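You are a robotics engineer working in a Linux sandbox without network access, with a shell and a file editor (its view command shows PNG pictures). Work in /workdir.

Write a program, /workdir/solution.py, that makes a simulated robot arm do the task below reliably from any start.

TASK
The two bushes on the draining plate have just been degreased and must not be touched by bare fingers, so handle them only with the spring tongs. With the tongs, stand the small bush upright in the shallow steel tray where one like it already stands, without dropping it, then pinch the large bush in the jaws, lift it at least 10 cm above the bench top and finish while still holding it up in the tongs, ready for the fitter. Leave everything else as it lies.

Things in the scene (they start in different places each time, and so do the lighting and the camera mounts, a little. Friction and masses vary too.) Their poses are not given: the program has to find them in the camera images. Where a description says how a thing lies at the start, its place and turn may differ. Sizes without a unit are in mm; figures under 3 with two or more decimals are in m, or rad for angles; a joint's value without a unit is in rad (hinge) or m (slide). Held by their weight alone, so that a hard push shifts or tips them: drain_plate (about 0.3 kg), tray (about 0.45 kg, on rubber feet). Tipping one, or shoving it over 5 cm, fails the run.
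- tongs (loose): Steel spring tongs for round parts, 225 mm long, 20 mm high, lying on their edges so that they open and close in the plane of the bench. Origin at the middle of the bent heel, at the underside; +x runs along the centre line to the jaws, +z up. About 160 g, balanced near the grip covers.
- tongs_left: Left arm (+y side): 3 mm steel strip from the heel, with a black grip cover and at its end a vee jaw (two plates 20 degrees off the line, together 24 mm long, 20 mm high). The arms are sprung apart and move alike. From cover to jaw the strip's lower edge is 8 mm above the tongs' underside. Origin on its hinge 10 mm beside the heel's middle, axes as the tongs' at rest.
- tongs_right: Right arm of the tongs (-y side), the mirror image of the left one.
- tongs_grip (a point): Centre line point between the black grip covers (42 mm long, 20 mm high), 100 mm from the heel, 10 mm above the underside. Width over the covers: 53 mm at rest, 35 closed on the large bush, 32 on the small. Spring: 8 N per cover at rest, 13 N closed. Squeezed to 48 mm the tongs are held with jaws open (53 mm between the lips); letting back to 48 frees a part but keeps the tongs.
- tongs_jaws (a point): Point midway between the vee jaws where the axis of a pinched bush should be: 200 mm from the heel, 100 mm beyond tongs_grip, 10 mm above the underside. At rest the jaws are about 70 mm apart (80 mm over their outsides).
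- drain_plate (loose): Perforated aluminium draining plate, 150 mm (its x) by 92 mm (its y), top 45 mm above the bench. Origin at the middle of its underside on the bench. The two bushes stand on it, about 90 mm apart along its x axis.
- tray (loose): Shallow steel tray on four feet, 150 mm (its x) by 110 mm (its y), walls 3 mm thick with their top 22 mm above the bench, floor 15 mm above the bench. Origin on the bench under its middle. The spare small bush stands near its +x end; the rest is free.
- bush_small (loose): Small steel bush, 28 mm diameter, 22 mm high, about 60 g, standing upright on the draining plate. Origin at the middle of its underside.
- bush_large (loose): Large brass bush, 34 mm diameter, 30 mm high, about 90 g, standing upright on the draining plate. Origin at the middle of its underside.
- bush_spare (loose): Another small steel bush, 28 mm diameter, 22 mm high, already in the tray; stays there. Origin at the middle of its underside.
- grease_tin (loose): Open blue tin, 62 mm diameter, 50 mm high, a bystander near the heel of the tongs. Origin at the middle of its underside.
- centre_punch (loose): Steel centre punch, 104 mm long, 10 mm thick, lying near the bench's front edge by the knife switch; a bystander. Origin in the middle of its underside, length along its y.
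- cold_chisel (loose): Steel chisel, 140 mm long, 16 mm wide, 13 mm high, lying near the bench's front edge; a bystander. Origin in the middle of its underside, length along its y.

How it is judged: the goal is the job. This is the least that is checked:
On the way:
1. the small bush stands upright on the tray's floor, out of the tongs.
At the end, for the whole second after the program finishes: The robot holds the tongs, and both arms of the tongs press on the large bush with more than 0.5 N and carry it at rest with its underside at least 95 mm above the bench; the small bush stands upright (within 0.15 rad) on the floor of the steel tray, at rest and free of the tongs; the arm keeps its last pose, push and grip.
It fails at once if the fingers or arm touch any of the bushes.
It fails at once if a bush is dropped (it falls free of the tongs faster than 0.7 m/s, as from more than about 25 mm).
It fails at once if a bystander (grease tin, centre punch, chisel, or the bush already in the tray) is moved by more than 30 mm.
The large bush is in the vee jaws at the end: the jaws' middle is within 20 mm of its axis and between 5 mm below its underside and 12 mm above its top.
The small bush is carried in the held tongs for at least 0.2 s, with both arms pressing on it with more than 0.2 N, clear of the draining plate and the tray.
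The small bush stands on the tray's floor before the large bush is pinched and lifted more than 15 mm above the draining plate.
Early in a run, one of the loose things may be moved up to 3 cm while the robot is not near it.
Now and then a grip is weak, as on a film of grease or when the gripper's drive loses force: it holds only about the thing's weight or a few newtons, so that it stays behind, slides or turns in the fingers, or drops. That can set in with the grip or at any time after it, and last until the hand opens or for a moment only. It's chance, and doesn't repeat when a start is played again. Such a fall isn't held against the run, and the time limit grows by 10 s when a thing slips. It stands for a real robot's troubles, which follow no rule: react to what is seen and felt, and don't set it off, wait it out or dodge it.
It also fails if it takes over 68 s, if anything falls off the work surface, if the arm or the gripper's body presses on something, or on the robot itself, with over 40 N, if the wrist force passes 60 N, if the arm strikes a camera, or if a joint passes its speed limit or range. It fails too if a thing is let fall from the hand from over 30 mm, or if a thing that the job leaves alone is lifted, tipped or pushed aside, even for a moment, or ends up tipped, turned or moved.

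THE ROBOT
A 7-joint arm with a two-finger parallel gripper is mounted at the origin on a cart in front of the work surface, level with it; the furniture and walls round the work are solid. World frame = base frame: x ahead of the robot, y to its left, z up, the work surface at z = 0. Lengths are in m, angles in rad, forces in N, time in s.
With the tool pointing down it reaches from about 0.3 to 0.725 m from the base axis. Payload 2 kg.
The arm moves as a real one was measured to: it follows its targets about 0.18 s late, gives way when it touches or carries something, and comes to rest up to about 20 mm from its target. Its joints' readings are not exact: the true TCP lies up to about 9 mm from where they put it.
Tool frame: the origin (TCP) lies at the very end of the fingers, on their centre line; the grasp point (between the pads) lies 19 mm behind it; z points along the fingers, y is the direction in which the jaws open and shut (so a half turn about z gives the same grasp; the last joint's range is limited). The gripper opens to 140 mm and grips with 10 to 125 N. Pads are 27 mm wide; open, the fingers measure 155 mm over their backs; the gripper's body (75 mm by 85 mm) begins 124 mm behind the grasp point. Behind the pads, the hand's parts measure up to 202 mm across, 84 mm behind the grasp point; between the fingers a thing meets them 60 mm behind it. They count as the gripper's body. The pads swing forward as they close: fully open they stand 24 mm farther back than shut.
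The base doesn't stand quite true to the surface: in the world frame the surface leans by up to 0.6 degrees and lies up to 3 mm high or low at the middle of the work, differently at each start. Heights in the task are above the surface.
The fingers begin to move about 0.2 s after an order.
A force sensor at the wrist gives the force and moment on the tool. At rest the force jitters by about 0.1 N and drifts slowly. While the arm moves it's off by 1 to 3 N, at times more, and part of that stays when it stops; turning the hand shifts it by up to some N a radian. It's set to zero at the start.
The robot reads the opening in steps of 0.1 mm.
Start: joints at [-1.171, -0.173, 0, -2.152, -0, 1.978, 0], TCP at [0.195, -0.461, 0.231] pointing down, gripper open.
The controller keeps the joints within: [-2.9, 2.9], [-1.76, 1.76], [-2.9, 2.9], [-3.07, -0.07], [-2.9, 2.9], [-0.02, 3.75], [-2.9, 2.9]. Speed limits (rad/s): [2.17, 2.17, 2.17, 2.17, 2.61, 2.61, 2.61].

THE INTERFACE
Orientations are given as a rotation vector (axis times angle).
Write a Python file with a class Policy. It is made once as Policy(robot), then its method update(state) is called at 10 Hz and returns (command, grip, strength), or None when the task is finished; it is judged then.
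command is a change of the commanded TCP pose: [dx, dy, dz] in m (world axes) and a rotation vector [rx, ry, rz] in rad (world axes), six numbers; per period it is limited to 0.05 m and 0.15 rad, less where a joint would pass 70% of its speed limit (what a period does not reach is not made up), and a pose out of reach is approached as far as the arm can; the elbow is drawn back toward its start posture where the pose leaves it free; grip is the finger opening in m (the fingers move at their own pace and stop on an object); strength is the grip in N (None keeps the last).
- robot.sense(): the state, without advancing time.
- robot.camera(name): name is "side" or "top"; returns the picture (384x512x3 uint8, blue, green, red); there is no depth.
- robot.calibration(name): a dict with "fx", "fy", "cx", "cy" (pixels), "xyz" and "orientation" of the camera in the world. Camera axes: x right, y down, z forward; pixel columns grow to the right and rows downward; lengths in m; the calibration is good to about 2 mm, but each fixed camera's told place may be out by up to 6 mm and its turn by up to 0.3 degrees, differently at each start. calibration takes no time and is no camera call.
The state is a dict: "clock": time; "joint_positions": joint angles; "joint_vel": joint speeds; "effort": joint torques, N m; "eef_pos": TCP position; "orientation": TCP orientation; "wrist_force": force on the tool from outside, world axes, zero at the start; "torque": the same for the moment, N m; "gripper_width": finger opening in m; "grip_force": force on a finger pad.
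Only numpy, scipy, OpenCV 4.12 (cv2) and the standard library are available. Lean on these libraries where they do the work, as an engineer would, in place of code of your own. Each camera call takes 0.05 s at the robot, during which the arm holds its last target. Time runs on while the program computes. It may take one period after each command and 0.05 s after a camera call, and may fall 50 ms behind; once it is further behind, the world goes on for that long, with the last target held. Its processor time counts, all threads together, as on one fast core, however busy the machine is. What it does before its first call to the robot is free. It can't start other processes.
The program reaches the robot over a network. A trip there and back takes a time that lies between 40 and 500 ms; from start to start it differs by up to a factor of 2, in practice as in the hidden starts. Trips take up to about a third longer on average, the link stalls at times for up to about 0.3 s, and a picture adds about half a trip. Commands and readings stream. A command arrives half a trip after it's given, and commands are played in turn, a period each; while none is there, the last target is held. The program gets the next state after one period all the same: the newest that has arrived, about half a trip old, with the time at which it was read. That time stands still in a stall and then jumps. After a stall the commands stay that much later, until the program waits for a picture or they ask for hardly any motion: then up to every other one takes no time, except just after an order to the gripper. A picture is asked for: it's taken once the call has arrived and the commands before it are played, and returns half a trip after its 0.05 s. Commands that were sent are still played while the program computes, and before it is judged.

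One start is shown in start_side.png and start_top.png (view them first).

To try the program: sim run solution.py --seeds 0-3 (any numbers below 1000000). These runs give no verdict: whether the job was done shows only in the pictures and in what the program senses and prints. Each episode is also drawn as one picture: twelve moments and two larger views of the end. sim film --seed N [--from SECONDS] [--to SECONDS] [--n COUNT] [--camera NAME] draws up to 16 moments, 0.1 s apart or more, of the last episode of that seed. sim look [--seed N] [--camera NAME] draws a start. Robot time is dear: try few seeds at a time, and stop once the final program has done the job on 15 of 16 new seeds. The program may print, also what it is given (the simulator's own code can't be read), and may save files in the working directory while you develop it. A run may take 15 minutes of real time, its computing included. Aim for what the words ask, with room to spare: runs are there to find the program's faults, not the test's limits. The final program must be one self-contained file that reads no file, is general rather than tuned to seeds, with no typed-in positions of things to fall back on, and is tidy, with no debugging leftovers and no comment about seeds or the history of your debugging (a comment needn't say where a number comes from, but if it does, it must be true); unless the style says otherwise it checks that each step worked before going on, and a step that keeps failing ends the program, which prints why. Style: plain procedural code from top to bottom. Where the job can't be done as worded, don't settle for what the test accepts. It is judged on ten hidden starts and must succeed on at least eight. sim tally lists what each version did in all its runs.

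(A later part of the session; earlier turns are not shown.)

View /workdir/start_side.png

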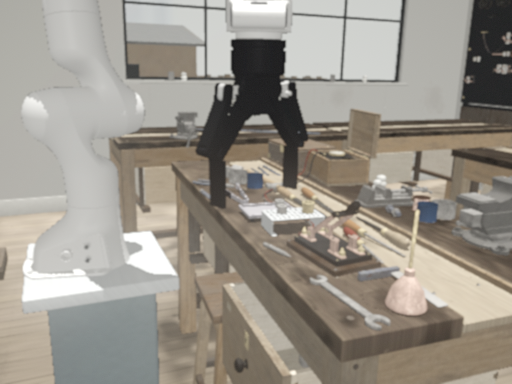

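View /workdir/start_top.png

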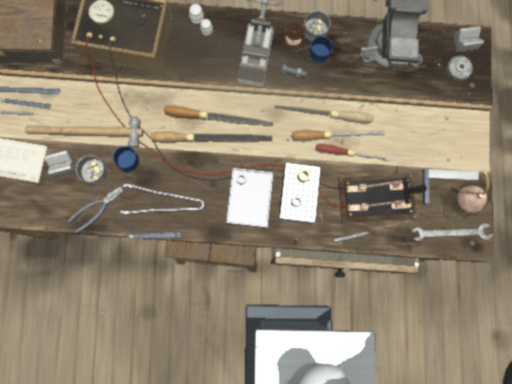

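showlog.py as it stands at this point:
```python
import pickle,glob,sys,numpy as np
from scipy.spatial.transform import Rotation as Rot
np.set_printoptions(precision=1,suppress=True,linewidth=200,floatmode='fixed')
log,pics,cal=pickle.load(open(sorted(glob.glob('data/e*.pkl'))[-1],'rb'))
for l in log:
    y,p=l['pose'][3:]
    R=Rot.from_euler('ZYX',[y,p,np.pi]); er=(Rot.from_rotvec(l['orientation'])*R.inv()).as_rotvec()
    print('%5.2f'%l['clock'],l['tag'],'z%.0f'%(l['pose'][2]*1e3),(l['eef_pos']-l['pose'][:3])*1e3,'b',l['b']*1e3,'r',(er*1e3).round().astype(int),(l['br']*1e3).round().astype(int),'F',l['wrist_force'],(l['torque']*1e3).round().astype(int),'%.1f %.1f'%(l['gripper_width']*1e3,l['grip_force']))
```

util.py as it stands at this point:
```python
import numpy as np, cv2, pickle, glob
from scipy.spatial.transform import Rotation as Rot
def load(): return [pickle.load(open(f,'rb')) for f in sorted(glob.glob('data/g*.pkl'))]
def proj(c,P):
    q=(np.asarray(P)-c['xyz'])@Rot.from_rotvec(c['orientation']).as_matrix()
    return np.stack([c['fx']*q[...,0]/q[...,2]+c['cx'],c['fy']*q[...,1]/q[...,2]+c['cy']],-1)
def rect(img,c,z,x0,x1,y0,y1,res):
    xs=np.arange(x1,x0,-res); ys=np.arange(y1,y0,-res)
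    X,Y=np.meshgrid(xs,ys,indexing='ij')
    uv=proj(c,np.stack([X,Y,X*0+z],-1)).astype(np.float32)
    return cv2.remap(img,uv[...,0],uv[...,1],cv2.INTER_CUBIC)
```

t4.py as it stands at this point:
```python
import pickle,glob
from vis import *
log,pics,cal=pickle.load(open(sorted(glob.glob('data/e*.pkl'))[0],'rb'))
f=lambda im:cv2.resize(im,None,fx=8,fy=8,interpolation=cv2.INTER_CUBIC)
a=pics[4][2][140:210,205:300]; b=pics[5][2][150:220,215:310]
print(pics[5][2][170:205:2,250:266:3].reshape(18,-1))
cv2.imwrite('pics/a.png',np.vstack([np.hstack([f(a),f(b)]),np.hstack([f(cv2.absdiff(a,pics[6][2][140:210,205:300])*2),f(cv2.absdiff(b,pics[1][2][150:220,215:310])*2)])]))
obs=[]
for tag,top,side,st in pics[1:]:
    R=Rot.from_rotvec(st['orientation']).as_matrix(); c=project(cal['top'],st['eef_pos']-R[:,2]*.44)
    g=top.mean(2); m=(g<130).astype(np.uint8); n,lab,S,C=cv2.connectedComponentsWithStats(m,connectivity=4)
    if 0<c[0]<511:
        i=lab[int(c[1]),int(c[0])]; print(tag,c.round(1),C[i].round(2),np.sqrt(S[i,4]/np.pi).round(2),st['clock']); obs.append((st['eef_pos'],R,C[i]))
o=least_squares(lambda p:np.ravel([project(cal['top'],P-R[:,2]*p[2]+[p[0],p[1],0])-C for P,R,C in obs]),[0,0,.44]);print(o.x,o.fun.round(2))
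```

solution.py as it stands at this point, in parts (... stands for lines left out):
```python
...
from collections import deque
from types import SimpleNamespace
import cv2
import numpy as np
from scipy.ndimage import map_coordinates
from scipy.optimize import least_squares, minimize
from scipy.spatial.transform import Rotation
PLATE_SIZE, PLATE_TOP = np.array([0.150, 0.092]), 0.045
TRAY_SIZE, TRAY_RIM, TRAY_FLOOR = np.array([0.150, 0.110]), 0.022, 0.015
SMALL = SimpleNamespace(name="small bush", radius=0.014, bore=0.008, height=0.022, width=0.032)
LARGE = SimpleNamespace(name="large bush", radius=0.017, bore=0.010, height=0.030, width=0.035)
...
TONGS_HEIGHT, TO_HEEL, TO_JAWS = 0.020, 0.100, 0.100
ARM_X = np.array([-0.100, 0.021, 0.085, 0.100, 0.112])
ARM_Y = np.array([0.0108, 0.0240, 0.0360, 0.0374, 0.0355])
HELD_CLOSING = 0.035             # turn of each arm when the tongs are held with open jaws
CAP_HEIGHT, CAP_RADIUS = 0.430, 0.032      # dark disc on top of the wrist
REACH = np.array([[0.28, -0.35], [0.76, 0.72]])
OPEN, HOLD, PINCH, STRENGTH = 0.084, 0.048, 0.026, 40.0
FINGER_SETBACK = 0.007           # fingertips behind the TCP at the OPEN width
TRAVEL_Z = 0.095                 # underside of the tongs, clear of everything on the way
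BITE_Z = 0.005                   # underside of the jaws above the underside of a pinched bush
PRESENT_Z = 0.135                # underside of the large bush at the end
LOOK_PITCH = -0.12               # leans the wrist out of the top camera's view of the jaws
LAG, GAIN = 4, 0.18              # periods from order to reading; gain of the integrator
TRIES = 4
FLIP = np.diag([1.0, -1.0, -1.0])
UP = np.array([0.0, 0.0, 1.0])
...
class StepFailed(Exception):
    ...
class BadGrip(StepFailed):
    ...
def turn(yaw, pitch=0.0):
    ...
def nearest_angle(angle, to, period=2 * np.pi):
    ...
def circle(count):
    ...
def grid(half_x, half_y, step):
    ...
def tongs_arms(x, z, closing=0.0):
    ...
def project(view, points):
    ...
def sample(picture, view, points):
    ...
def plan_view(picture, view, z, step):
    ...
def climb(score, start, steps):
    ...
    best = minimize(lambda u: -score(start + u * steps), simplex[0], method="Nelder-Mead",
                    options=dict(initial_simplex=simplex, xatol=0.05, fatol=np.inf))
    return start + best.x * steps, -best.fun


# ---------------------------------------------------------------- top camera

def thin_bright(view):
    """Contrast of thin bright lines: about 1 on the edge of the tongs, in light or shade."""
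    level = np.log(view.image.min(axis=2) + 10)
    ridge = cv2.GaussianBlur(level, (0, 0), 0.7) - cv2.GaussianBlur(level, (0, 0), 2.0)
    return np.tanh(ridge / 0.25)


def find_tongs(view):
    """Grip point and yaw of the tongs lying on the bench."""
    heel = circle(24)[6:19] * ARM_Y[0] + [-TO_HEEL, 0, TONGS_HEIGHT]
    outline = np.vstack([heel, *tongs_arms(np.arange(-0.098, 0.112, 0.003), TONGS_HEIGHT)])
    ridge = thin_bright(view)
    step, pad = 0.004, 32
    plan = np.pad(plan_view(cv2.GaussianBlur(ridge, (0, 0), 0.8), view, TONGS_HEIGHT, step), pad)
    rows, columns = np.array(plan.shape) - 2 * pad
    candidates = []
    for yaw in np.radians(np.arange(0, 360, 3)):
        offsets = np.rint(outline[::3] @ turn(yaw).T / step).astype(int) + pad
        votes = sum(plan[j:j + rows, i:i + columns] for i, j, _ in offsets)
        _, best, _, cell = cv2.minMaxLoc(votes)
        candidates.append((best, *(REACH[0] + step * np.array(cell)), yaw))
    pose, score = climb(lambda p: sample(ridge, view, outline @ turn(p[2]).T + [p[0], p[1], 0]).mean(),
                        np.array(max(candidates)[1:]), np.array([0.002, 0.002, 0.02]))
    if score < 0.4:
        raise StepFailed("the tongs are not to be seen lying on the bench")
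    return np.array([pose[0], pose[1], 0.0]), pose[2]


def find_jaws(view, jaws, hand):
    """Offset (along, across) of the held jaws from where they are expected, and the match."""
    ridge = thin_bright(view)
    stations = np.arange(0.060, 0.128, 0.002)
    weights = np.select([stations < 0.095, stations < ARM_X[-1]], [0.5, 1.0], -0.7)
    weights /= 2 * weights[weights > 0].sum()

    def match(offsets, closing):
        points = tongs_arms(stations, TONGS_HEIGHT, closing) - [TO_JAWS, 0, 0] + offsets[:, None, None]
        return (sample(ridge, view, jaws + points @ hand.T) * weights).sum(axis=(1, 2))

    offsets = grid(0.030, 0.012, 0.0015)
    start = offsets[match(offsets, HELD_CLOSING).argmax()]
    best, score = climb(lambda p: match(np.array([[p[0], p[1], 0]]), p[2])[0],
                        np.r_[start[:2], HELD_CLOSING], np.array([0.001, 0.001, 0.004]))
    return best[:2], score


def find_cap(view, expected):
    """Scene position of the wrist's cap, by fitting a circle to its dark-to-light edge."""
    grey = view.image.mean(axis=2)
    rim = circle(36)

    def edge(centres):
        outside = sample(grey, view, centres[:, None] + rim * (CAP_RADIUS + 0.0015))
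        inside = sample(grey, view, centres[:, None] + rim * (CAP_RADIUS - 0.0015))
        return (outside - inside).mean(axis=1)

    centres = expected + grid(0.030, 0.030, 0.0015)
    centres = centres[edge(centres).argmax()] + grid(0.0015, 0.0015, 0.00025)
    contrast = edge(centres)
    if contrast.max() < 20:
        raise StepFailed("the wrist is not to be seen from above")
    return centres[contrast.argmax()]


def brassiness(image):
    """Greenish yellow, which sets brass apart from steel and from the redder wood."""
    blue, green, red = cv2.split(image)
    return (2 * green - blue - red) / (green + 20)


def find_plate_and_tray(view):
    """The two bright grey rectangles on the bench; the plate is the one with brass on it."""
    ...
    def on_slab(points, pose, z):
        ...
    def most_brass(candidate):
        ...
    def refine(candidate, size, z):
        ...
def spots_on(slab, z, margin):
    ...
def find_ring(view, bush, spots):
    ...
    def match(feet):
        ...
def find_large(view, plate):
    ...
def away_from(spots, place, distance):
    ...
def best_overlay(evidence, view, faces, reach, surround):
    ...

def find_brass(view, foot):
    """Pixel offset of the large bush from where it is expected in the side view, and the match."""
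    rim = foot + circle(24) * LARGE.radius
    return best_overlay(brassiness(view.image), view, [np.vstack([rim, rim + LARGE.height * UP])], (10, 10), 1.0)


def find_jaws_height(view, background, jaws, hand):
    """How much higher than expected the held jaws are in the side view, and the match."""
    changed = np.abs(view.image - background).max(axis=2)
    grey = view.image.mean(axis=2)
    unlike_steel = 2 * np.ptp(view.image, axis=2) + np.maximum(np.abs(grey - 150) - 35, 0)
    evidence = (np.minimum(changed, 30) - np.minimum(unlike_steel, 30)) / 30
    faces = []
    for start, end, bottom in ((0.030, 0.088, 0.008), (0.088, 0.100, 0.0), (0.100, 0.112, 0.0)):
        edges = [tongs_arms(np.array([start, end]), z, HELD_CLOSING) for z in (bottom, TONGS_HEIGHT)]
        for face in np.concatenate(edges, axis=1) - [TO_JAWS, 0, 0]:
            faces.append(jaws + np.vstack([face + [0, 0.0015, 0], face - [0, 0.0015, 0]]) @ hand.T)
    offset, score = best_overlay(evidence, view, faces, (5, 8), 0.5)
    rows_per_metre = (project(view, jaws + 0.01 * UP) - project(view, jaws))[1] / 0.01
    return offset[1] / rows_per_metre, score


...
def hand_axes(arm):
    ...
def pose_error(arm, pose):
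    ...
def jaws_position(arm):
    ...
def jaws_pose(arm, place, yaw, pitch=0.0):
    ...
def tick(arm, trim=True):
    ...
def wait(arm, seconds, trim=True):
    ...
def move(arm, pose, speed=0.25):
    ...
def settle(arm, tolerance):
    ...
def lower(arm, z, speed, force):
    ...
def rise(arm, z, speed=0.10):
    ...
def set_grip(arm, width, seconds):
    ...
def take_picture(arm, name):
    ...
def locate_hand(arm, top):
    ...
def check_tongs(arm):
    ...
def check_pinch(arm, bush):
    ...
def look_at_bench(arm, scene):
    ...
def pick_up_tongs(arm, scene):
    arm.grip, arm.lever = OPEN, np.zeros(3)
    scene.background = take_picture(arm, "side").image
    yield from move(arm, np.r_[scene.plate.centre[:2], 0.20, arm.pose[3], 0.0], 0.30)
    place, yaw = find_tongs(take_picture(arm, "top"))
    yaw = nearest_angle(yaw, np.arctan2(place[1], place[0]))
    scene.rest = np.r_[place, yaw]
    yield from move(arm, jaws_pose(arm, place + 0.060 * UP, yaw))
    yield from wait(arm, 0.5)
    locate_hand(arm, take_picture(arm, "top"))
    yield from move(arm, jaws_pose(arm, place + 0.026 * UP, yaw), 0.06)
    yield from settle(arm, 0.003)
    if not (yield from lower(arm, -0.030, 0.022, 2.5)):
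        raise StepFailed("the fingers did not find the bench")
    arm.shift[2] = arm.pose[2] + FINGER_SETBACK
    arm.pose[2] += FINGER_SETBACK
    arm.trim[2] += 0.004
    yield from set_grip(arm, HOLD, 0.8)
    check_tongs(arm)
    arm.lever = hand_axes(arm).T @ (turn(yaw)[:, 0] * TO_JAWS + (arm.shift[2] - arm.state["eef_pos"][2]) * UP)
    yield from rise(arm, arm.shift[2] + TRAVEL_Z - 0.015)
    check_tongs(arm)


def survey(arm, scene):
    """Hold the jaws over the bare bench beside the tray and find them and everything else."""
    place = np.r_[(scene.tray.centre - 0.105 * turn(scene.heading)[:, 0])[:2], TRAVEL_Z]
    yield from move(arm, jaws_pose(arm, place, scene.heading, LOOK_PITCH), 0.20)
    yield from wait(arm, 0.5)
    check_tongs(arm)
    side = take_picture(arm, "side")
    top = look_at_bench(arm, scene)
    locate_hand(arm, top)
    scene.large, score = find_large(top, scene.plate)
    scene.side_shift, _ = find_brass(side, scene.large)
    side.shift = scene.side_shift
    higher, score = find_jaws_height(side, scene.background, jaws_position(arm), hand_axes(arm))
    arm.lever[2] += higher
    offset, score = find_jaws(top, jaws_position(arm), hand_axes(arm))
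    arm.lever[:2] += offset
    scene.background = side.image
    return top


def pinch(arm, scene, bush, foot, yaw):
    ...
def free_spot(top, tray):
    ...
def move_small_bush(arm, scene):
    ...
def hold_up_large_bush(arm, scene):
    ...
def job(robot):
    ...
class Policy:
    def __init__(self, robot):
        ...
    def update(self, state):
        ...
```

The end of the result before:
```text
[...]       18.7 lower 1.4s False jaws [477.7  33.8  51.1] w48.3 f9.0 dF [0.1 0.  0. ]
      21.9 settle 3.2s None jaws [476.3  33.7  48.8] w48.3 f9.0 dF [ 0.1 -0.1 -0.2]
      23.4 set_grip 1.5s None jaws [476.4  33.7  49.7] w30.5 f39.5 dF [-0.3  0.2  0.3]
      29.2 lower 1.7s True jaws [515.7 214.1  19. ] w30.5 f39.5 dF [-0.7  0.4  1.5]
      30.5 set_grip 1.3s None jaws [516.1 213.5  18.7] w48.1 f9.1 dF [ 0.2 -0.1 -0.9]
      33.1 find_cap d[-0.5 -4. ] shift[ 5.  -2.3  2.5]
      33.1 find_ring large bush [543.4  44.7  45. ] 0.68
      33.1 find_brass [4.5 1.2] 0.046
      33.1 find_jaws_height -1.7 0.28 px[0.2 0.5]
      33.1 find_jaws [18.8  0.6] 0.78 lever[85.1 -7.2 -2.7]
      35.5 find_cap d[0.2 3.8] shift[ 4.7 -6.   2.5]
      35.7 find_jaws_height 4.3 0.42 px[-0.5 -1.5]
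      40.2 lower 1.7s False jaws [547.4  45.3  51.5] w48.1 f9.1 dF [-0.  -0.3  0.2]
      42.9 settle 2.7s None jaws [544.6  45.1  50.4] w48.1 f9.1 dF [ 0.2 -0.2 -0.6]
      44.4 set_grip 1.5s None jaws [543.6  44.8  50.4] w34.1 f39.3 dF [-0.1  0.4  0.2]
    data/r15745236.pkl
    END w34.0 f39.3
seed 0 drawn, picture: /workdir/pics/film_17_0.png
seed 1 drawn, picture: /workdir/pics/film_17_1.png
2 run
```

```bash
cd /workdir; cat > show.py <<'E'
import pickle,sys
from solution import *
def show(fn):
    D=pickle.load(open(fn,'rb')); tops=[];sides=[]
    for name,i,shift,args,r in D['calls']:
        if name not in('find_jaws','find_jaws_height'): continue
        _,img,cal,st,*_=D['pics'][i]; v=SimpleNamespace(cal=cal,shift=shift); jaws,hand=args[-2:] if 0 else (None,None)
        yield name,img,v,r,i,D
def crop(img,v,c,k,w,h,pts):
    uv=project(v,c); A=np.array([[k,0,w/2-k*uv[0]],[0,k,h/2-k*uv[1]]]); im=cv2.warpAffine(img,A,(w,h),flags=cv2.INTER_CUBIC)
    for p in project(v,pts)@A[:,:2].T+A[:,2]: cv2.circle(im,tuple(p.round().astype(int)),1,(0,0,255),-1)
    return im
rows=[]
for fn in sys.argv[1:]:
    D=pickle.load(open(fn,'rb')); row=[]
    for name,i,shift,args,r in D['calls']:
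        if name not in('find_jaws','find_jaws_height'): continue
        _,img,cal,st,*_=D['pics'][i]; v=SimpleNamespace(cal=cal,shift=shift); jaws,hand=args[-2:]
        x=np.arange(.03,.1125,.0041)
        if name=='find_jaws':
            pts=jaws+(tongs_arms(x,.02,HELD_CLOSING).reshape(-1,3)-[.1,0,0]+[*r[0],0])@hand.T
        else:
            pts=jaws+r[0]*UP+(np.vstack([*tongs_arms(x,.02,HELD_CLOSING),*tongs_arms(x[x>.087],0,HELD_CLOSING)])-[.1,0,0])@hand.T
        row.append(crop(img,v,jaws-.02*hand[:,0],6,330,300,pts))
    row=(row+[row[0]*0]*6)[:6]
    rows.append(np.hstack(row))
cv2.imwrite('pics/a.png',np.vstack(rows))
E
python3 show.py data/r15726735.pkl data/r15745236.pkl
sed -i "s#^log,pics,cal=.*#log=pickle.load(open(sys.argv[1],'rb'))['log']; log=[l for l in log if float(sys.argv[2])<=l['clock']<=float(sys.argv[3])]#" showlog.py
python3 showlog.py data/r15726735.pkl 14.5 23 | sed 's/  */ /g'|awk 'NR%2==0'; echo; python3 showlog.py data/r15726735.pkl 6 9 | sed 's/  */ /g'
```

View /workdir/pics/a.png

View /workdir/pics/film_17_1.png

```text
14.99 move z103 [ 0.0 0.8 -0.2] b [-0.8 5.6 6.8] r [-7 7 1] [ 28 -23 9] F [ 2.0 -1.3 -1.8] [ 35 -189 4] 48.4 10.3
15.18 move z98 [-0.5 1.2 5.4] b [-0.7 5.4 7.1] r [-5 6 0] [ 31 -25 9] F [ 1.9 -1.1 -1.6] [ 33 -188 5] 48.4 10.3
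15.39 move z91 [-0.3 2.3 11.6] b [-0.5 5.1 7.3] r [-3 3 1] [ 32 -27 9] F [ 2.2 -1.5 -1.6] [ 47 -192 0] 48.4 10.3
15.59 move z84 [-1.0 2.1 14.2] b [-0.3 4.7 7.6] r [0 0 1] [ 33 -28 9] F [ 2.5 -1.5 -1.7] [ 27 -199 1] 48.4 10.3
15.79 move z81 [-2.7 1.0 11.9] b [0.3 4.6 7.3] r [ 3 -3 1] [ 33 -28 8] F [ 2.5 -0.8 -1.9] [ 31 -181 -9] 48.4 10.3
15.99 settle z81 [-4.2 -0.0 7.7] b [1.4 4.6 6.2] r [ 4 -4 1] [ 32 -27 8] F [ 1.8 -0.9 -1.6] [ 19 -151 7] 48.4 10.3
16.19 settle z81 [-4.3 -0.2 5.0] b [3.0 4.7 4.3] r [ 4 -3 0] [ 30 -25 8] F [ 2.4 -1.1 -1.8] [ 19 -172 -6] 48.4 10.3
16.39 settle z81 [-4.1 0.0 2.8] b [4.5 4.7 2.7] r [ 4 -2 1] [ 29 -24 8] F [ 1.7 -1.4 -1.4] [ 22 -159 4] 48.4 10.3
16.59 settle z81 [-4.0 0.1 0.7] b [6.0 4.7 1.9] r [ 4 -1 1] [ 27 -24 7] F [ 2.1 -1.1 -1.9] [ 32 -187 -3] 48.4 10.3
16.79 settle z81 [-4.0 0.1 -0.8] b [7.4 4.7 1.8] r [4 0 1] [ 26 -23 7] F [ 2.1 -1.0 -2.1] [ 28 -181 -1] 48.4 10.3
16.99 settle z81 [-3.9 0.2 -1.6] b [8.9 4.6 2.2] r [4 0 1] [ 24 -23 7] F [ 2.2 -1.3 -1.7] [ 19 -188 -1] 48.4 10.3
17.19 settle z81 [-3.3 0.4 -1.7] b [10.3 4.5 2.8] r [5 0 0] [ 23 -23 7] F [ 2.2 -1.2 -1.7] [ 11 -170 1] 48.4 10.3
17.39 settle z81 [-1.5 0.9 -1.2] b [11.3 4.3 3.4] r [ 5 -2 0] [ 21 -23 7] F [ 2.2 -1.5 -1.8] [ 10 -182 4] 48.4 10.3
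17.59 settle z81 [ 0.4 1.3 -0.8] b [11.7 4.0 3.8] r [ 6 -4 0] [ 19 -22 6] F [ 1.8 -1.3 -2.3] [ 9 -158 -1] 48.4 10.3
17.79 settle z81 [ 1.8 1.7 -0.5] b [11.4 3.4 4.0] r [ 7 -5 0] [ 17 -20 6] F [ 1.7 -1.2 -2.0] [ 14 -157 -5] 48.4 10.3
17.99 settle z81 [ 2.5 1.9 -0.3] b [10.7 2.8 4.1] r [ 7 -6 1] [ 14 -18 6] F [ 1.9 -1.0 -1.8] [ 7 -171 -8] 48.4 10.3
18.19 settle z81 [ 2.6 2.1 -0.3] b [9.7 2.1 4.3] r [ 8 -6 1] [ 12 -16 6] F [ 1.9 -1.2 -1.8] [ 13 -154 3] 48.4 10.3
18.39 settle z81 [ 2.6 2.2 -0.3] b [8.8 1.4 4.4] r [ 8 -6 1] [ 9 -14 6] F [ 2.0 -1.3 -1.8] [ 15 -152 0] 48.4 10.3
18.59 settle z81 [ 2.6 2.3 -0.3] b [7.8 0.6 4.5] r [ 8 -6 1] [ 6 -12 6] F [ 2.0 -1.2 -1.6] [ 0 -168 -10] 48.4 10.3
18.79 settle z81 [ 2.7 1.9 -0.4] b [ 6.9 -0.2 4.6] r [ 7 -6 2] [ 3 -10 5] F [ 2.1 -1.1 -1.8] [ 13 -162 -4] 48.4 10.3
18.99 settle z81 [ 2.8 1.3 -0.4] b [ 5.9 -0.9 4.8] r [ 5 -6 4] [ 1 -8 4] F [ 2.2 -1.5 -2.0] [ 17 -164 -13] 48.4 10.3
19.19 settle z81 [ 2.9 0.8 -0.4] b [ 4.9 -1.3 4.9] r [ 3 -6 6] [-1 -6 3] F [ 2.0 -1.1 -1.8] [ 24 -159 0] 48.4 10.3
19.39 lower z79 [2.9 0.4 2.1] b [ 3.9 -1.5 5.0] r [ 2 -7 7] [-2 -4 1] F [ 2.1 -1.1 -2.0] [ 22 -154 -9] 48.4 10.3
19.59 lower z74 [3.0 0.3 7.1] b [ 2.8 -1.7 5.2] r [ 2 -7 8] [-3 -1 -2] F [ 2.2 -1.0 -1.9] [ 27 -170 2] 48.4 10.3
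19.79 lower z69 [ 2.6 0.2 11.3] b [ 1.8 -1.8 5.3] r [ 1 -5 8] [-3 1 -5] F [ 2.0 -1.0 -1.6] [ 26 -174 2] 48.4 10.3
19.99 lower z64 [ 0.8 -0.2 12.4] b [ 1.0 -1.8 4.7] r [0 2 8] [-4 3 -7] F [ 2.4 -1.1 -1.3] [ 35 -198 -5] 48.4 10.3
20.19 lower z59 [-1.5 -0.8 12.3] b [ 0.9 -1.7 3.9] r [-2 11 8] [ -4 1 -10] F [ 2.2 -1.1 -1.4] [ 29 -219 1] 48.4 10.3
20.39 lower z58 [-3.9 -1.4 7.7] b [ 1.6 -1.3 3.0] r [-4 20 7] [ -3 -4 -13] F [ 2.3 -1.1 -1.5] [ 44 -246 4] 48.4 10.3
20.59 lower z58 [-5.2 -1.6 3.0] b [ 3.3 -0.8 2.2] r [-5 26 5] [ -1 -12 -15] F [ 2.6 -1.1 -2.1] [ 53 -245 6] 48.4 10.3
20.79 settle z58 [-3.2 -1.0 0.6] b [ 5.0 -0.2 1.5] r [-5 21 2] [ 1 -21 -17] F [ 2.0 -1.2 -1.7] [ 45 -247 1] 48.4 10.3
20.99 settle z58 [-0.6 -0.2 0.0] b [5.9 0.1 1.4] r [-3 13 0] [ 2 -27 -17] F [ 1.9 -1.3 -1.7] [ 40 -213 -6] 48.4 10.3
21.19 set_grip z58 [ 1.0 0.3 -0.8] b [6.0 0.1 1.4] r [-1 5 -1] [ 3 -30 -17] F [ 2.1 -1.2 -1.4] [ 36 -190 0] 48.4 10.3
21.39 set_grip z58 [ 1.7 0.5 -1.6] b [6.0 0.1 1.4] r [ 0 1 -1] [ 3 -30 -17] F [ 1.9 -1.0 -1.4] [ 43 -182 1] 48.4 10.3
21.59 set_grip z58 [ 1.7 0.5 -1.8] b [6.0 0.1 1.4] r [ 0 0 -2] [ 3 -30 -17] F [ 2.1 -0.9 -1.7] [ 52 -169 -12] 44.0 12.2
21.79 set_grip z58 [ 1.7 0.5 -1.8] b [6.0 0.1 1.4] r [ 0 0 -2] [ 3 -30 -17] F [ 2.1 -0.7 -1.6] [ 52 -186 0] 39.7 14.1
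21.99 set_grip z58 [ 1.7 0.5 -1.8] b [6.0 0.1 1.4] r [ 0 0 -2] [ 3 -30 -17] F [ 2.1 -0.8 -1.6] [ 47 -183 3] 35.5 16.1
22.19 wait z58 [ 1.8 0.5 -1.8] b [6.0 0.1 1.4] r [ 0 0 -2] [ 3 -30 -17] F [ 2.1 -0.7 -1.6] [ 31 -189 3] 31.3 25.2
22.39 wait z58 [ 1.8 0.5 -1.8] b [6.0 0.1 1.4] r [ 0 0 -1] [ 3 -30 -17] F [ 2.0 -0.9 -1.6] [ 16 -174 3] 30.4 39.5
22.59 move z59 [ 1.8 0.5 -2.8] b [6.0 0.1 1.4] r [ 0 0 -1] [ 3 -30 -17] F [ 2.1 -0.8 -1.3] [ 23 -181 13] 30.4 39.5
22.79 move z65 [ 1.8 0.4 -8.8] b [ 5.4 -0.1 2.0] r [ 0 0 -1] [ 3 -30 -17] F [ 2.1 -0.8 -1.5] [ 25 -196 -4] 30.4 39.5
22.99 move z73 [ 1.8 0.4 -16.9] b [ 4.7 -0.2 2.7] r [ 0 0 -1] [ 3 -30 -16] F [ 2.1 -0.7 -1.5] [ 14 -193 -3] 30.4 39.5

 6.05 move z35 [ 2.6 -5.0 20.8] b [2.9 5.7 3.8] r [-14 0 -9] [ 16 -2 -16] F [ 1.3 -0.5 0.1] [ 60 -133 1] 84.0 0.0
 6.15 move z30 [ 1.8 -4.6 22.6] b [2.7 6.3 3.8] r [-15 2 -11] [ 18 -2 -14] F [ 1.2 -0.4 0.2] [ 65 -118 3] 84.0 0.0
 6.25 move z27 [ 1.5 -3.2 21.5] b [2.7 6.3 3.8] r [-13 3 -13] [ 18 -2 -14] F [ 0.9 -0.7 0.1] [ 57 -121 -2] 84.0 0.0
 6.35 move z26 [ 1.4 -1.5 17.3] b [2.6 6.6 3.3] r [-11 4 -15] [ 21 -3 -12] F [ 1.2 -0.4 0.3] [ 79 -141 -1] 84.0 0.0
 6.45 settle z26 [ 1.2 -0.3 11.6] b [2.6 6.6 2.8] r [-10 4 -17] [23 -3 -9] F [ 1.2 -0.2 -0.4] [ 64 -136 -13] 84.0 0.0
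 6.55 settle z26 [1.3 0.8 6.6] b [2.4 6.5 2.3] r [ -9 5 -18] [24 -4 -6] F [ 0.7 -0.9 -0.6] [ 65 -140 -6] 84.0 0.0
 6.65 settle z26 [1.4 1.7 3.1] b [2.3 6.3 1.8] r [ -7 5 -18] [26 -5 -3] F [ 1.5 -0.4 -0.6] [ 63 -143 0] 84.0 0.0
 6.74 lower z24 [1.5 2.1 3.6] b [2.0 6.0 1.5] r [ -5 5 -16] [27 -6 0] F [ 1.2 -0.2 -0.4] [ 55 -130 5] 84.0 0.0
 6.85 lower z22 [1.8 2.4 5.0] b [1.8 5.6 1.2] r [ -3 4 -13] [28 -7 3] F [ 1.4 -0.3 -0.2] [ 53 -131 4] 84.0 0.0
 6.95 lower z19 [2.1 2.7 6.6] b [1.4 5.1 1.1] r [ -1 4 -10] [29 -8 6] F [ 1.0 -0.2 0.2] [ 41 -139 -1] 84.0 0.0
 7.05 lower z17 [2.2 2.7 7.5] b [1.1 4.7 1.1] r [ 0 3 -7] [29 -8 7] F [ 1.2 -0.6 0.1] [ 39 -138 -6] 84.0 0.0
 7.15 lower z15 [1.9 2.2 7.8] b [0.7 4.2 1.4] r [ 1 2 -4] [29 -9 9] F [ 1.3 -0.1 0.4] [ 34 -137 -5] 84.0 0.0
 7.25 lower z13 [1.4 1.6 7.9] b [0.3 3.8 1.5] r [ 1 1 -2] [29 -9 9] F [ 1.3 -0.2 -0.6] [ 26 -136 -3] 84.0 0.0
 7.35 lower z11 [0.8 0.9 8.0] b [0.1 3.5 1.7] r [ 1 1 -1] [28 -9 10] F [ 1.6 -0.5 -0.0] [ 36 -124 3] 84.0 0.0
 7.45 lower z8 [0.2 0.3 8.4] b [-0.1 3.3 1.9] r [1 0 1] [ 28 -10 10] F [ 1.3 -0.4 -0.3] [ 18 -116 -7] 84.0 0.0
 7.55 lower z6 [-0.3 -0.3 8.9] b [-0.1 3.3 1.9] r [1 0 1] [ 28 -10 10] F [ 1.7 -0.2 -0.2] [ 44 -136 -1] 84.0 0.0
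 7.65 lower z4 [-0.7 -0.7 9.6] b [-0.1 3.3 1.9] r [ 0 -1 2] [ 28 -10 10] F [ 1.3 -0.4 -0.3] [ 30 -128 1] 84.0 0.0
 7.75 lower z2 [-1.0 -1.0 10.2] b [0.1 3.5 1.8] r [ 0 -1 2] [28 -9 9] F [ 1.2 -0.2 -0.2] [ 40 -130 1] 84.0 0.0
 7.85 lower z-0 [-1.2 -1.2 10.4] b [0.3 3.6 1.5] r [ 0 -1 2] [28 -9 9] F [ 1.6 -0.3 0.1] [ 32 -130 -1] 84.0 0.0
 7.95 lower z-3 [-1.2 -1.2 10.4] b [0.5 3.8 1.2] r [ 0 -1 1] [28 -9 9] F [ 1.2 -0.3 -0.0] [ 40 -115 8] 84.0 0.0
 8.05 lower z-5 [-1.2 -1.1 10.2] b [0.7 4.1 0.9] r [ 0 -1 1] [28 -9 8] F [ 1.4 -0.1 -0.2] [ 42 -127 -1] 84.0 0.0
 8.15 lower z-7 [-1.2 -1.0 9.8] b [0.9 4.3 0.7] r [0 0 1] [28 -9 8] F [ 1.0 -0.5 -0.1] [ 39 -133 5] 84.0 0.0
 8.25 set_grip z7 [-1.1 -1.0 -7.0] b [1.1 4.4 4.5] r [0 0 1] [28 -9 8] F [-1.3 -3.3 12.7] [-724 -149 -146] 84.0 8.4
 8.35 set_grip z7 [-1.0 -0.9 -7.0] b [1.1 4.4 4.5] r [ 0 -1 -1] [28 -9 8] F [-2.1 -3.3 8.6] [-793 589 -82] 84.0 4.2
 8.45 set_grip z7 [-1.1 -0.8 -6.9] b [1.1 4.4 4.5] r [ 0 -1 -2] [28 -9 8] F [-0.7 -2.3 3.8] [-596 311 -59] 84.0 1.8
 8.55 set_grip z7 [-0.9 -0.3 -6.2] b [1.1 4.4 4.5] r [ 1 -1 -1] [28 -9 8] F [ 3.9 -0.7 1.4] [ -124 -1153 37] 80.7 1.0
 8.65 set_grip z7 [ 0.1 0.3 -4.5] b [1.1 4.4 4.5] r [ 4 -3 -1] [28 -9 8] F [ 1.1 -1.1 -0.4] [ 10 -103 -12] 76.3 0.0
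 8.75 set_grip z7 [ 0.4 0.7 -3.6] b [1.1 4.4 4.5] r [ 6 -3 0] [28 -9 8] F [ 1.4 -0.4 -0.3] [ 31 -114 -9] 71.7 0.0
 8.85 set_grip z7 [ 0.3 1.0 -3.4] b [1.1 4.4 4.5] r [ 6 -3 0] [28 -9 8] F [ 1.2 -0.4 -0.4] [ 20 -112 -1] 67.2 0.0
 8.95 set_grip z7 [ 0.3 1.0 -3.5] b [1.1 4.4 4.5] r [ 6 -4 0] [28 -9 8] F [1.8 0.0 0.2] [ 126 -376 12] 62.7 0.0
```

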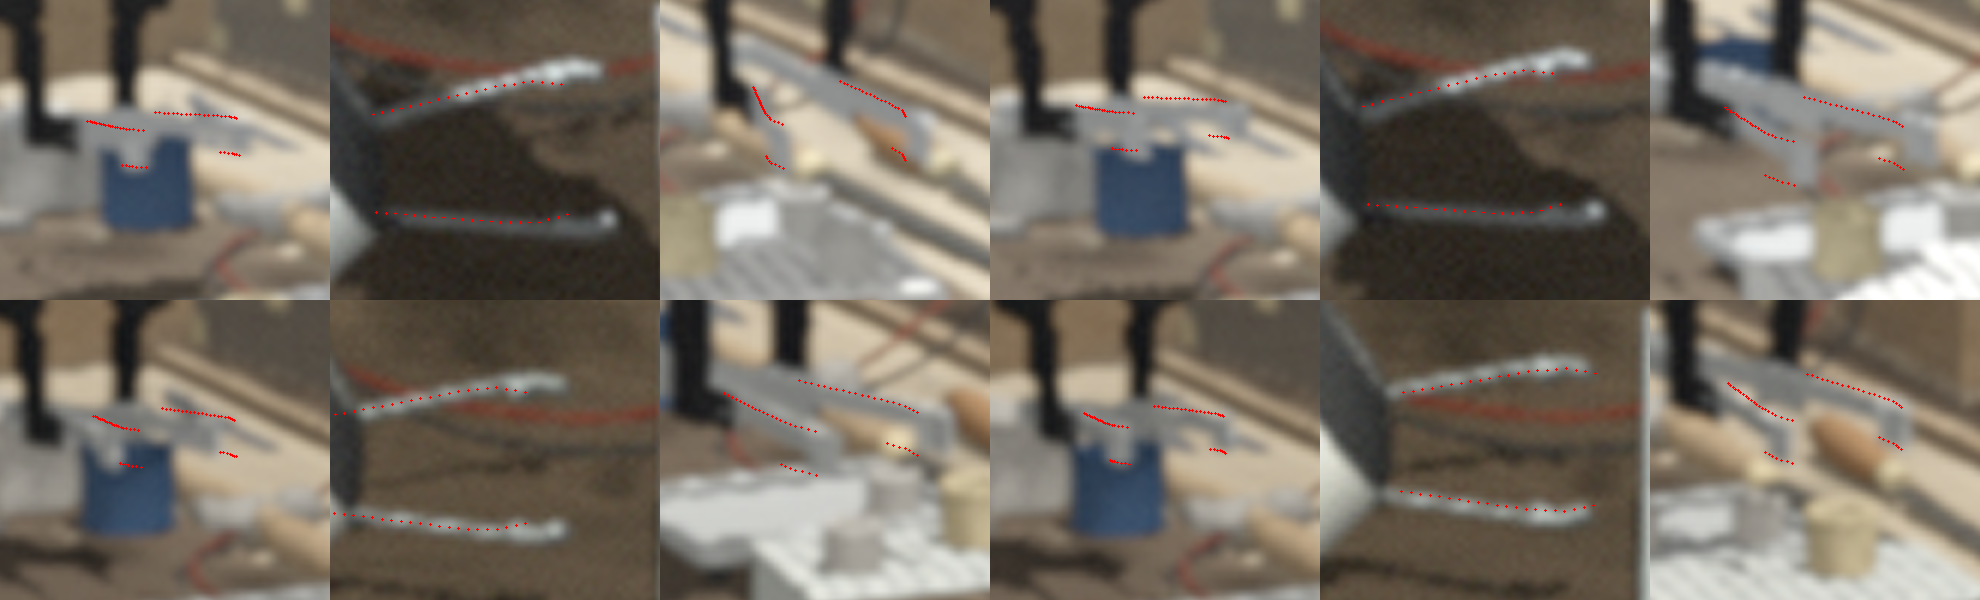

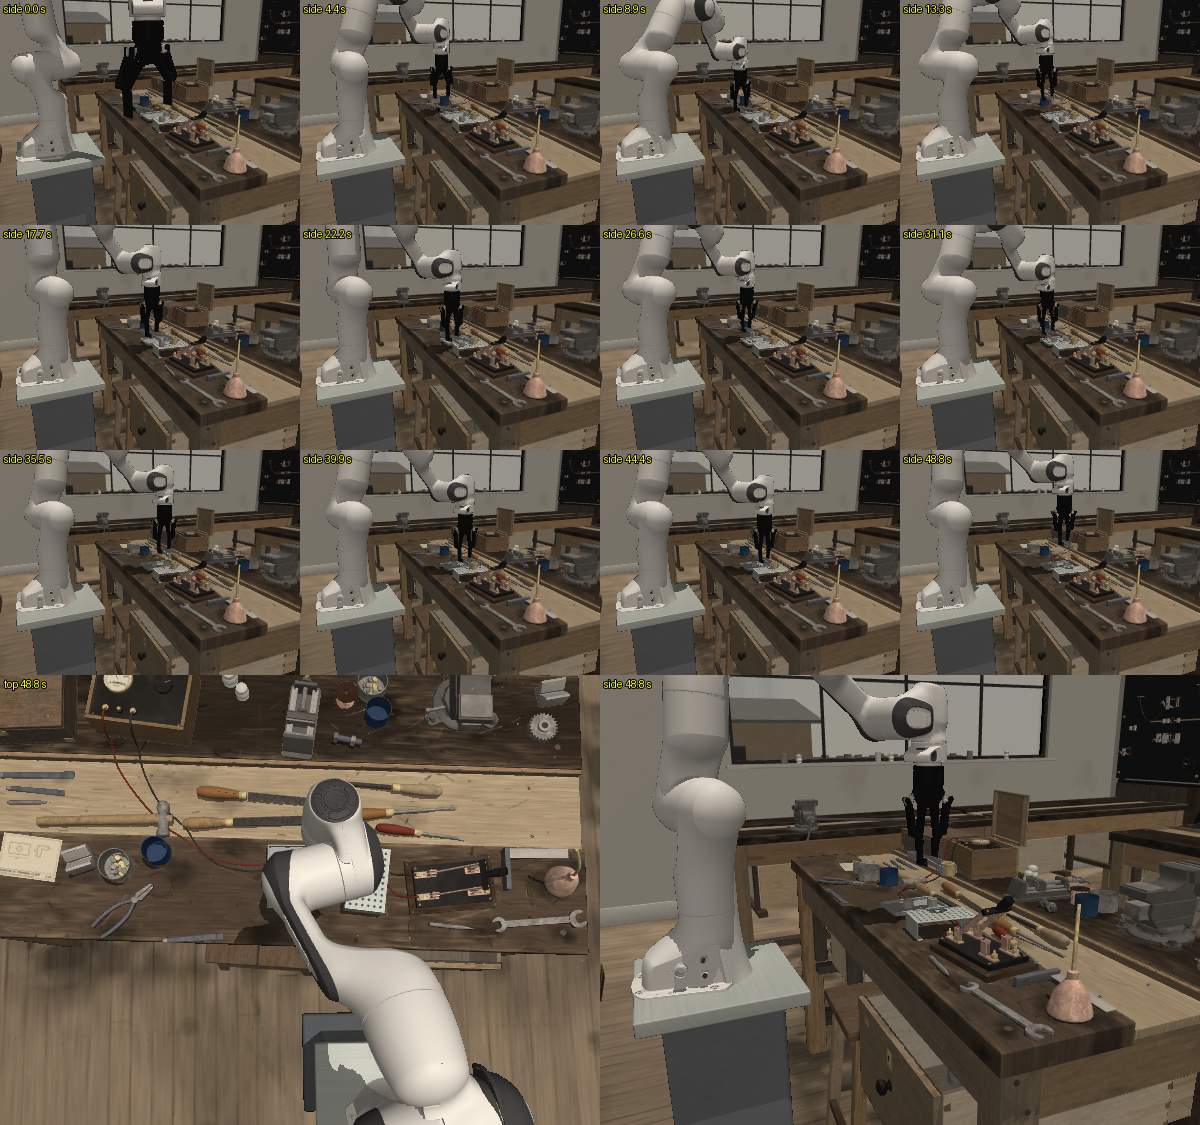

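```bash
cd /workdir; cat > t6.py <<'E'
import pickle,sys
from solution import *
from show import crop
np.set_printoptions(precision=1,suppress=True,linewidth=220)
rows=[]
for fn in ['data/r15726735.pkl','data/r15745236.pkl']:
    D=pickle.load(open(fn,'rb')); row=[]
    tg=[c[-1] for c in D['calls'] if c[0]=='find_tongs'][0]
    tops=[p for p in D['pics'] if p[0]=='top']
    x=np.arange(-.1,.1125,.0041)
    for p in tops[1:3]:
        v=SimpleNamespace(cal=p[2],shift=np.zeros(2))
        row.append(crop(p[1],v,tg[0]+turn(tg[1])[:,0]*.06,5,400,400,tg[0]+tongs_arms(x,.02).reshape(-1,3)@turn(tg[1]).T))
    for p in (tops[3],tops[5]):
        st=p[3]; H=Rotation.from_rotvec(st['orientation']).as_matrix()@FLIP; print(st['clock'],st['eef_pos']*1e3,Rotation.from_matrix(H).as_euler('ZYX')*1e3,p[4]*1e3,p[5]*1e3,st['joint_vel']*1e3)
        row.append(crop(p[1],v,st['eef_pos']+[0,-.12,0],4,400,400,st['eef_pos']-p[4]+tongs_arms(x,.02,.035).reshape(-1,3)@H.T))
    p=D['pics'][-1]; v=SimpleNamespace(cal=p[2],shift=np.zeros(2)); c=p[3]['eef_pos']+[0,-.08,0]
    row.append(crop(p[1],v,c,8,400,400,c[None]))
    rows.append(np.hstack(row))
cv2.imwrite('pics/a.png',np.vstack(rows))
E
sed -i 's/^rows=\[\]/if __name__!="__main__": sys.argv[1:]=[]\nrows=[]/; s/^cv2.imwrite/if rows: cv2.imwrite/' show.py; python3 t6.py
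```

View /workdir/pics/a.png

```text
12.1083 [514.7 397.4  87.5] [-1513.3  -107.     -1.7] [-2.2  3.   7.1] [100.   -0.    2.4] [  7.1  25.1  -6.6  33.   -5.1 -10.6  -1.1]
32.3583 [518.3 404.6  93.2] [-1502.4  -111.8    -1. ] [-5.  -0.3  7.1] [101.4  -5.5  -1. ] [ 23.   96.  -10.   96.3  -8.6 -20.3  13.9]
12.0333 [540.8 416.8  83.3] [-1573.1   -98.3    -5.5] [ 6.5 -2.3  2.5] [100.    0.    2.3] [  2.5  19.3  -5.3  39.9  -3.9 -19.3  16.8]
33.0583 [548.3 397.2  88.6] [-1592.9  -106.1     1.6] [ 4.5 -6.3  2.5] [85.1 -7.2 -1.1] [ 10.5  21.5  -5.9  41.3  -2.9 -23.4   1. ]
```

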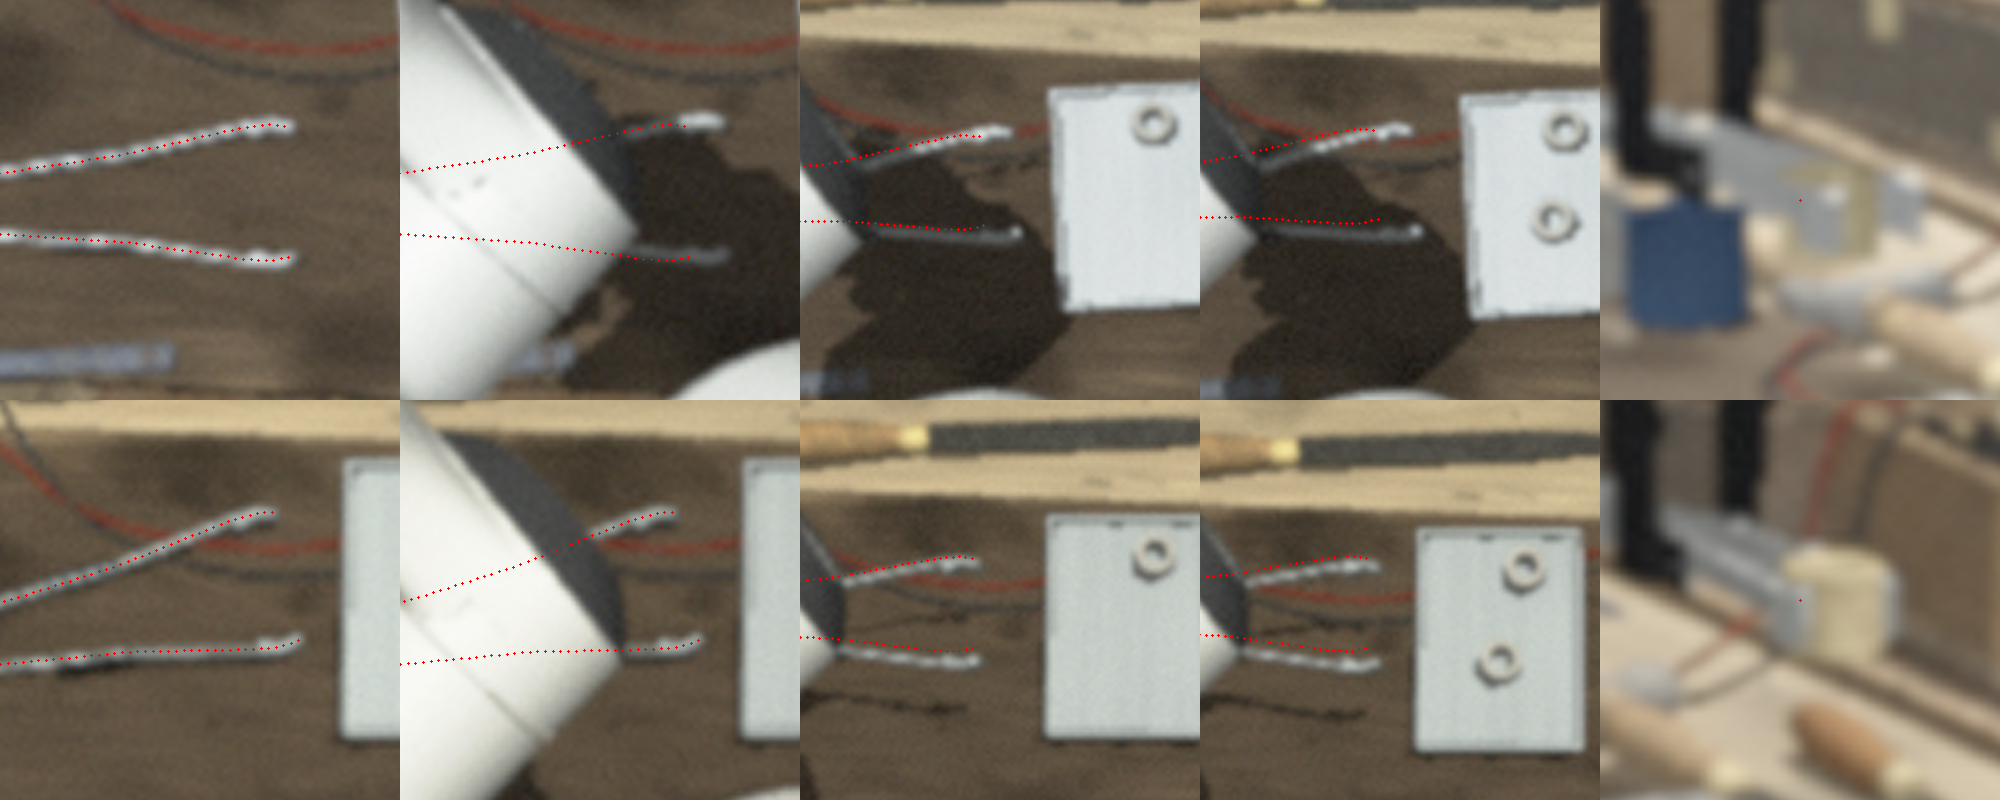

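```bash
cd /workdir; python3 - <<'E'
s=open('solution.py').read()
def between(a,b,new):
    global s
    i=s.index(a); j=s.index(b,i); s=s[:i]+new+s[j:]
between('def thin_bright(','def find_cap(','''def thin_bright(view):
    """Contrast of thin bright lines: towards 1 on the edge of the tongs, in light or shade."""
    level = np.log(cv2.GaussianBlur(view.image.min(axis=2), (0, 0), 0.6) + 10)
    lines = cv2.morphologyEx(level, cv2.MORPH_TOPHAT, np.ones((5, 5), np.uint8))
    return np.tanh(lines / 0.5)


def tongs_outline():
    heel = circle(24)[6:19] * ARM_Y[0] + [-TO_HEEL, 0, TONGS_HEIGHT]
    return np.vstack([heel, *tongs_arms(np.arange(-0.098, ARM_X[-1], 0.003), TONGS_HEIGHT)])


def find_tongs(view):
    """Grip point and yaw of the tongs lying on the bench."""
    ridge, outline = thin_bright(view), tongs_outline()
    step, pad = 0.004, 32
    smooth = cv2.GaussianBlur(ridge, (0, 0), 0.8) - cv2.GaussianBlur(ridge, (0, 0), 4)
    plan = np.pad(plan_view(smooth, view, TONGS_HEIGHT, step), pad)
    rows, columns = np.array(plan.shape) - 2 * pad
    candidates = []
    for yaw in np.radians(np.arange(0, 360, 3)):
        offsets = np.rint(outline[::3] @ turn(yaw).T / step).astype(int) + pad
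        votes = sum(plan[j:j + rows, i:i + columns] for i, j, _ in offsets)
        _, best, _, cell = cv2.minMaxLoc(votes)
        candidates.append((best, *(REACH[0] + step * np.array(cell)), yaw))
    pose, score = climb(lambda p: sample(ridge, view, outline @ turn(p[2]).T + [p[0], p[1], 0]).mean(),
                        np.array(max(candidates)[1:]), np.array([0.002, 0.002, 0.02]))
    if score < 0.55:
        raise StepFailed("the tongs are not to be seen lying on the bench")
    return np.array([pose[0], pose[1], 0.0]), pose[2]


def refind_tongs(view, place, yaw):
    """Grip point of the tongs near a known place, from the parts that stick out under the arm."""
    white = cv2.morphologyEx((view.image.min(axis=2) > 130).astype(np.uint8), cv2.MORPH_OPEN, np.ones((7, 7)))
    ridge = thin_bright(view) * (cv2.dilate(white, np.ones((5, 5))) == 0)
    ridge -= cv2.GaussianBlur(ridge, (0, 0), 3)
    outline = tongs_outline()
    beyond = tongs_arms(ARM_X[-1] + np.arange(0.003, 0.013, 0.003), TONGS_HEIGHT).reshape(-1, 3)
    points = np.vstack([outline, beyond]) @ turn(yaw).T
    weights = np.r_[np.ones(len(outline)), -np.ones(len(beyond))] / len(outline)
    places = place + grid(0.036, 0.036, 0.0015)
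    scores = sample(ridge, view, places[:, None] + points) @ weights
    return places[scores.argmax()], scores.max()


def find_jaws(view, jaws, hand):
    """Offset (along, across) of the held jaws from where they are expected, and the match."""
    ridge = thin_bright(view)
    stations = np.arange(0.071, 0.126, 0.002)
    weights = np.select([stations < 0.095, stations < ARM_X[-1]], [0.5, 1.0], -1.0)
    weights /= 2 * weights[weights > 0].sum()

    def match(offsets, closing):
        points = tongs_arms(stations, TONGS_HEIGHT, closing) - [TO_JAWS, 0, 0] + offsets[:, None, None]
        return (sample(ridge, view, jaws + points @ hand.T) * weights).sum(axis=(1, 2))

    offsets = grid(0.030, 0.015, 0.0015)
    closings = HELD_CLOSING + np.linspace(-0.03, 0.03, 9)
    scores = np.array([match(offsets, closing) for closing in closings])
    i, j = np.unravel_index(scores.argmax(), scores.shape)
    best, score = climb(lambda p: match(np.array([[p[0], p[1], 0]]), p[2])[0],
                        np.r_[offsets[j, :2], closings[i]], np.array([0.001, 0.001, 0.004]))
    return best, score


''')
open('solution.py','w').write(s)
E
cat > t7.py <<'E'
import pickle,sys,time
from solution import *
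from util import load
np.set_printoptions(precision=1,suppress=True,linewidth=220)
V=lambda im,c:SimpleNamespace(image=im.astype(np.float32),cal=c,shift=np.zeros(2))
for d in load():
    v=V(d['top'],d['top_cal']); p,y=find_tongs(v); print(p*1e3,round(y,3),sample(thin_bright(v),v,tongs_outline()@turn(y).T+p).mean().round(2),(refind_tongs(v,p,y)[0]-p)*1e3, find_jaws(v,p+.1*turn(y)[:,0],turn(y))[0]*1e3)
for fn in sys.argv[1:]:
    D=pickle.load(open(fn,'rb'))
    tg=[c[-1] for c in D['calls'] if c[0]=='find_tongs'][0]
    p=[p for p in D['pics'] if p[0]=='top'][2]
    t=time.process_time(); r=refind_tongs(V(p[1],p[2]),*tg); print((r[0]-tg[0])*1e3,r[1],time.process_time()-t)
    for name,i,shift,args,r in D['calls']:
        if name=='find_jaws':
            p=D['pics'][i]; t=time.process_time(); q=find_jaws(V(p[1],p[2]),*args[-2:]); print(r[0]*1e3,q[0]*1e3,q[1],time.process_time()-t)
E
python3 t7.py data/r15726735.pkl data/r15745236.pkl
```

```text
[488.1 418.5   0. ] 4.758 0.81 [0. 0. 0.] [ 2.3 -0.2 -1.3]
[503.7 419.3   0. ] 4.901 0.78 [0. 0. 0.] [ 0.5 -0.2  0.6]
[504.1 425.3   0. ] 4.641 0.76 [0. 0. 0.] [ 1.3 -0.3 -1.3]
[503.6 425.4   0. ] 5.429 0.84 [0. 0. 0.] [ 0.7 -0.6 -1.7]
[531.1 416.7   0. ] 4.712 0.78 [0. 0. 0.] [ 0.9 -0.   0.1]
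[512.  451.1   0. ] 5.249 0.82 [0. 0. 0.] [ 1.1 -0.1  0. ]
[504.9 464.1   0. ] 5.52 0.8 [0. 0. 0.] [ 1.1 -0.2 -1.5]
[496.8 444.4   0. ] 5.212 0.82 [0. 0. 0.] [ 2.3  0.1 -3.8]
[466.7 425.7   0. ] 5.116 0.83 [0. 0. 0.] [ 1.6 -0.  -3. ]
[502.6 403.5   0. ] 4.959 0.82 [0. 0. 0.] [ 0.9 -0.  -1.4]
[529.5 372.6   0. ] 2.132 0.78 [0. 0. 0.] [ 0.4  0.3 -2.2]
[465.9 407.5   0. ] 4.849 0.81 [0. 0. 0.] [1.6 0.3 0.9]
[491.2 431.5   0. ] 5.13 0.86 [0. 0. 0.] [ 2.4  0.  -0.9]
[484.3 418.8   0. ] 4.981 0.81 [0. 0. 0.] [ 1.8 -0.  -2. ]
[  3.  -22.5   0. ] 0.09660620207764906 0.2687321779999996
[ 1.4 -5.5] [22.1 -5.  12.1] 0.7244533833426734 0.12108309000000084
[ 2.4 -1.4] [21.6 -1.2 16.4] 0.7495586969268819 0.12558234699999993
[ 0.  -1.5  0. ] 0.09734238865160913 0.11021651599999949
[-14.9  -7.2] [ 3.4 -7.  24.3] 0.7183655139233451 0.12634931200000032
[18.8  0.6] [17.7  0.6 25. ] 0.6995736169085527 0.12167573699999856
```

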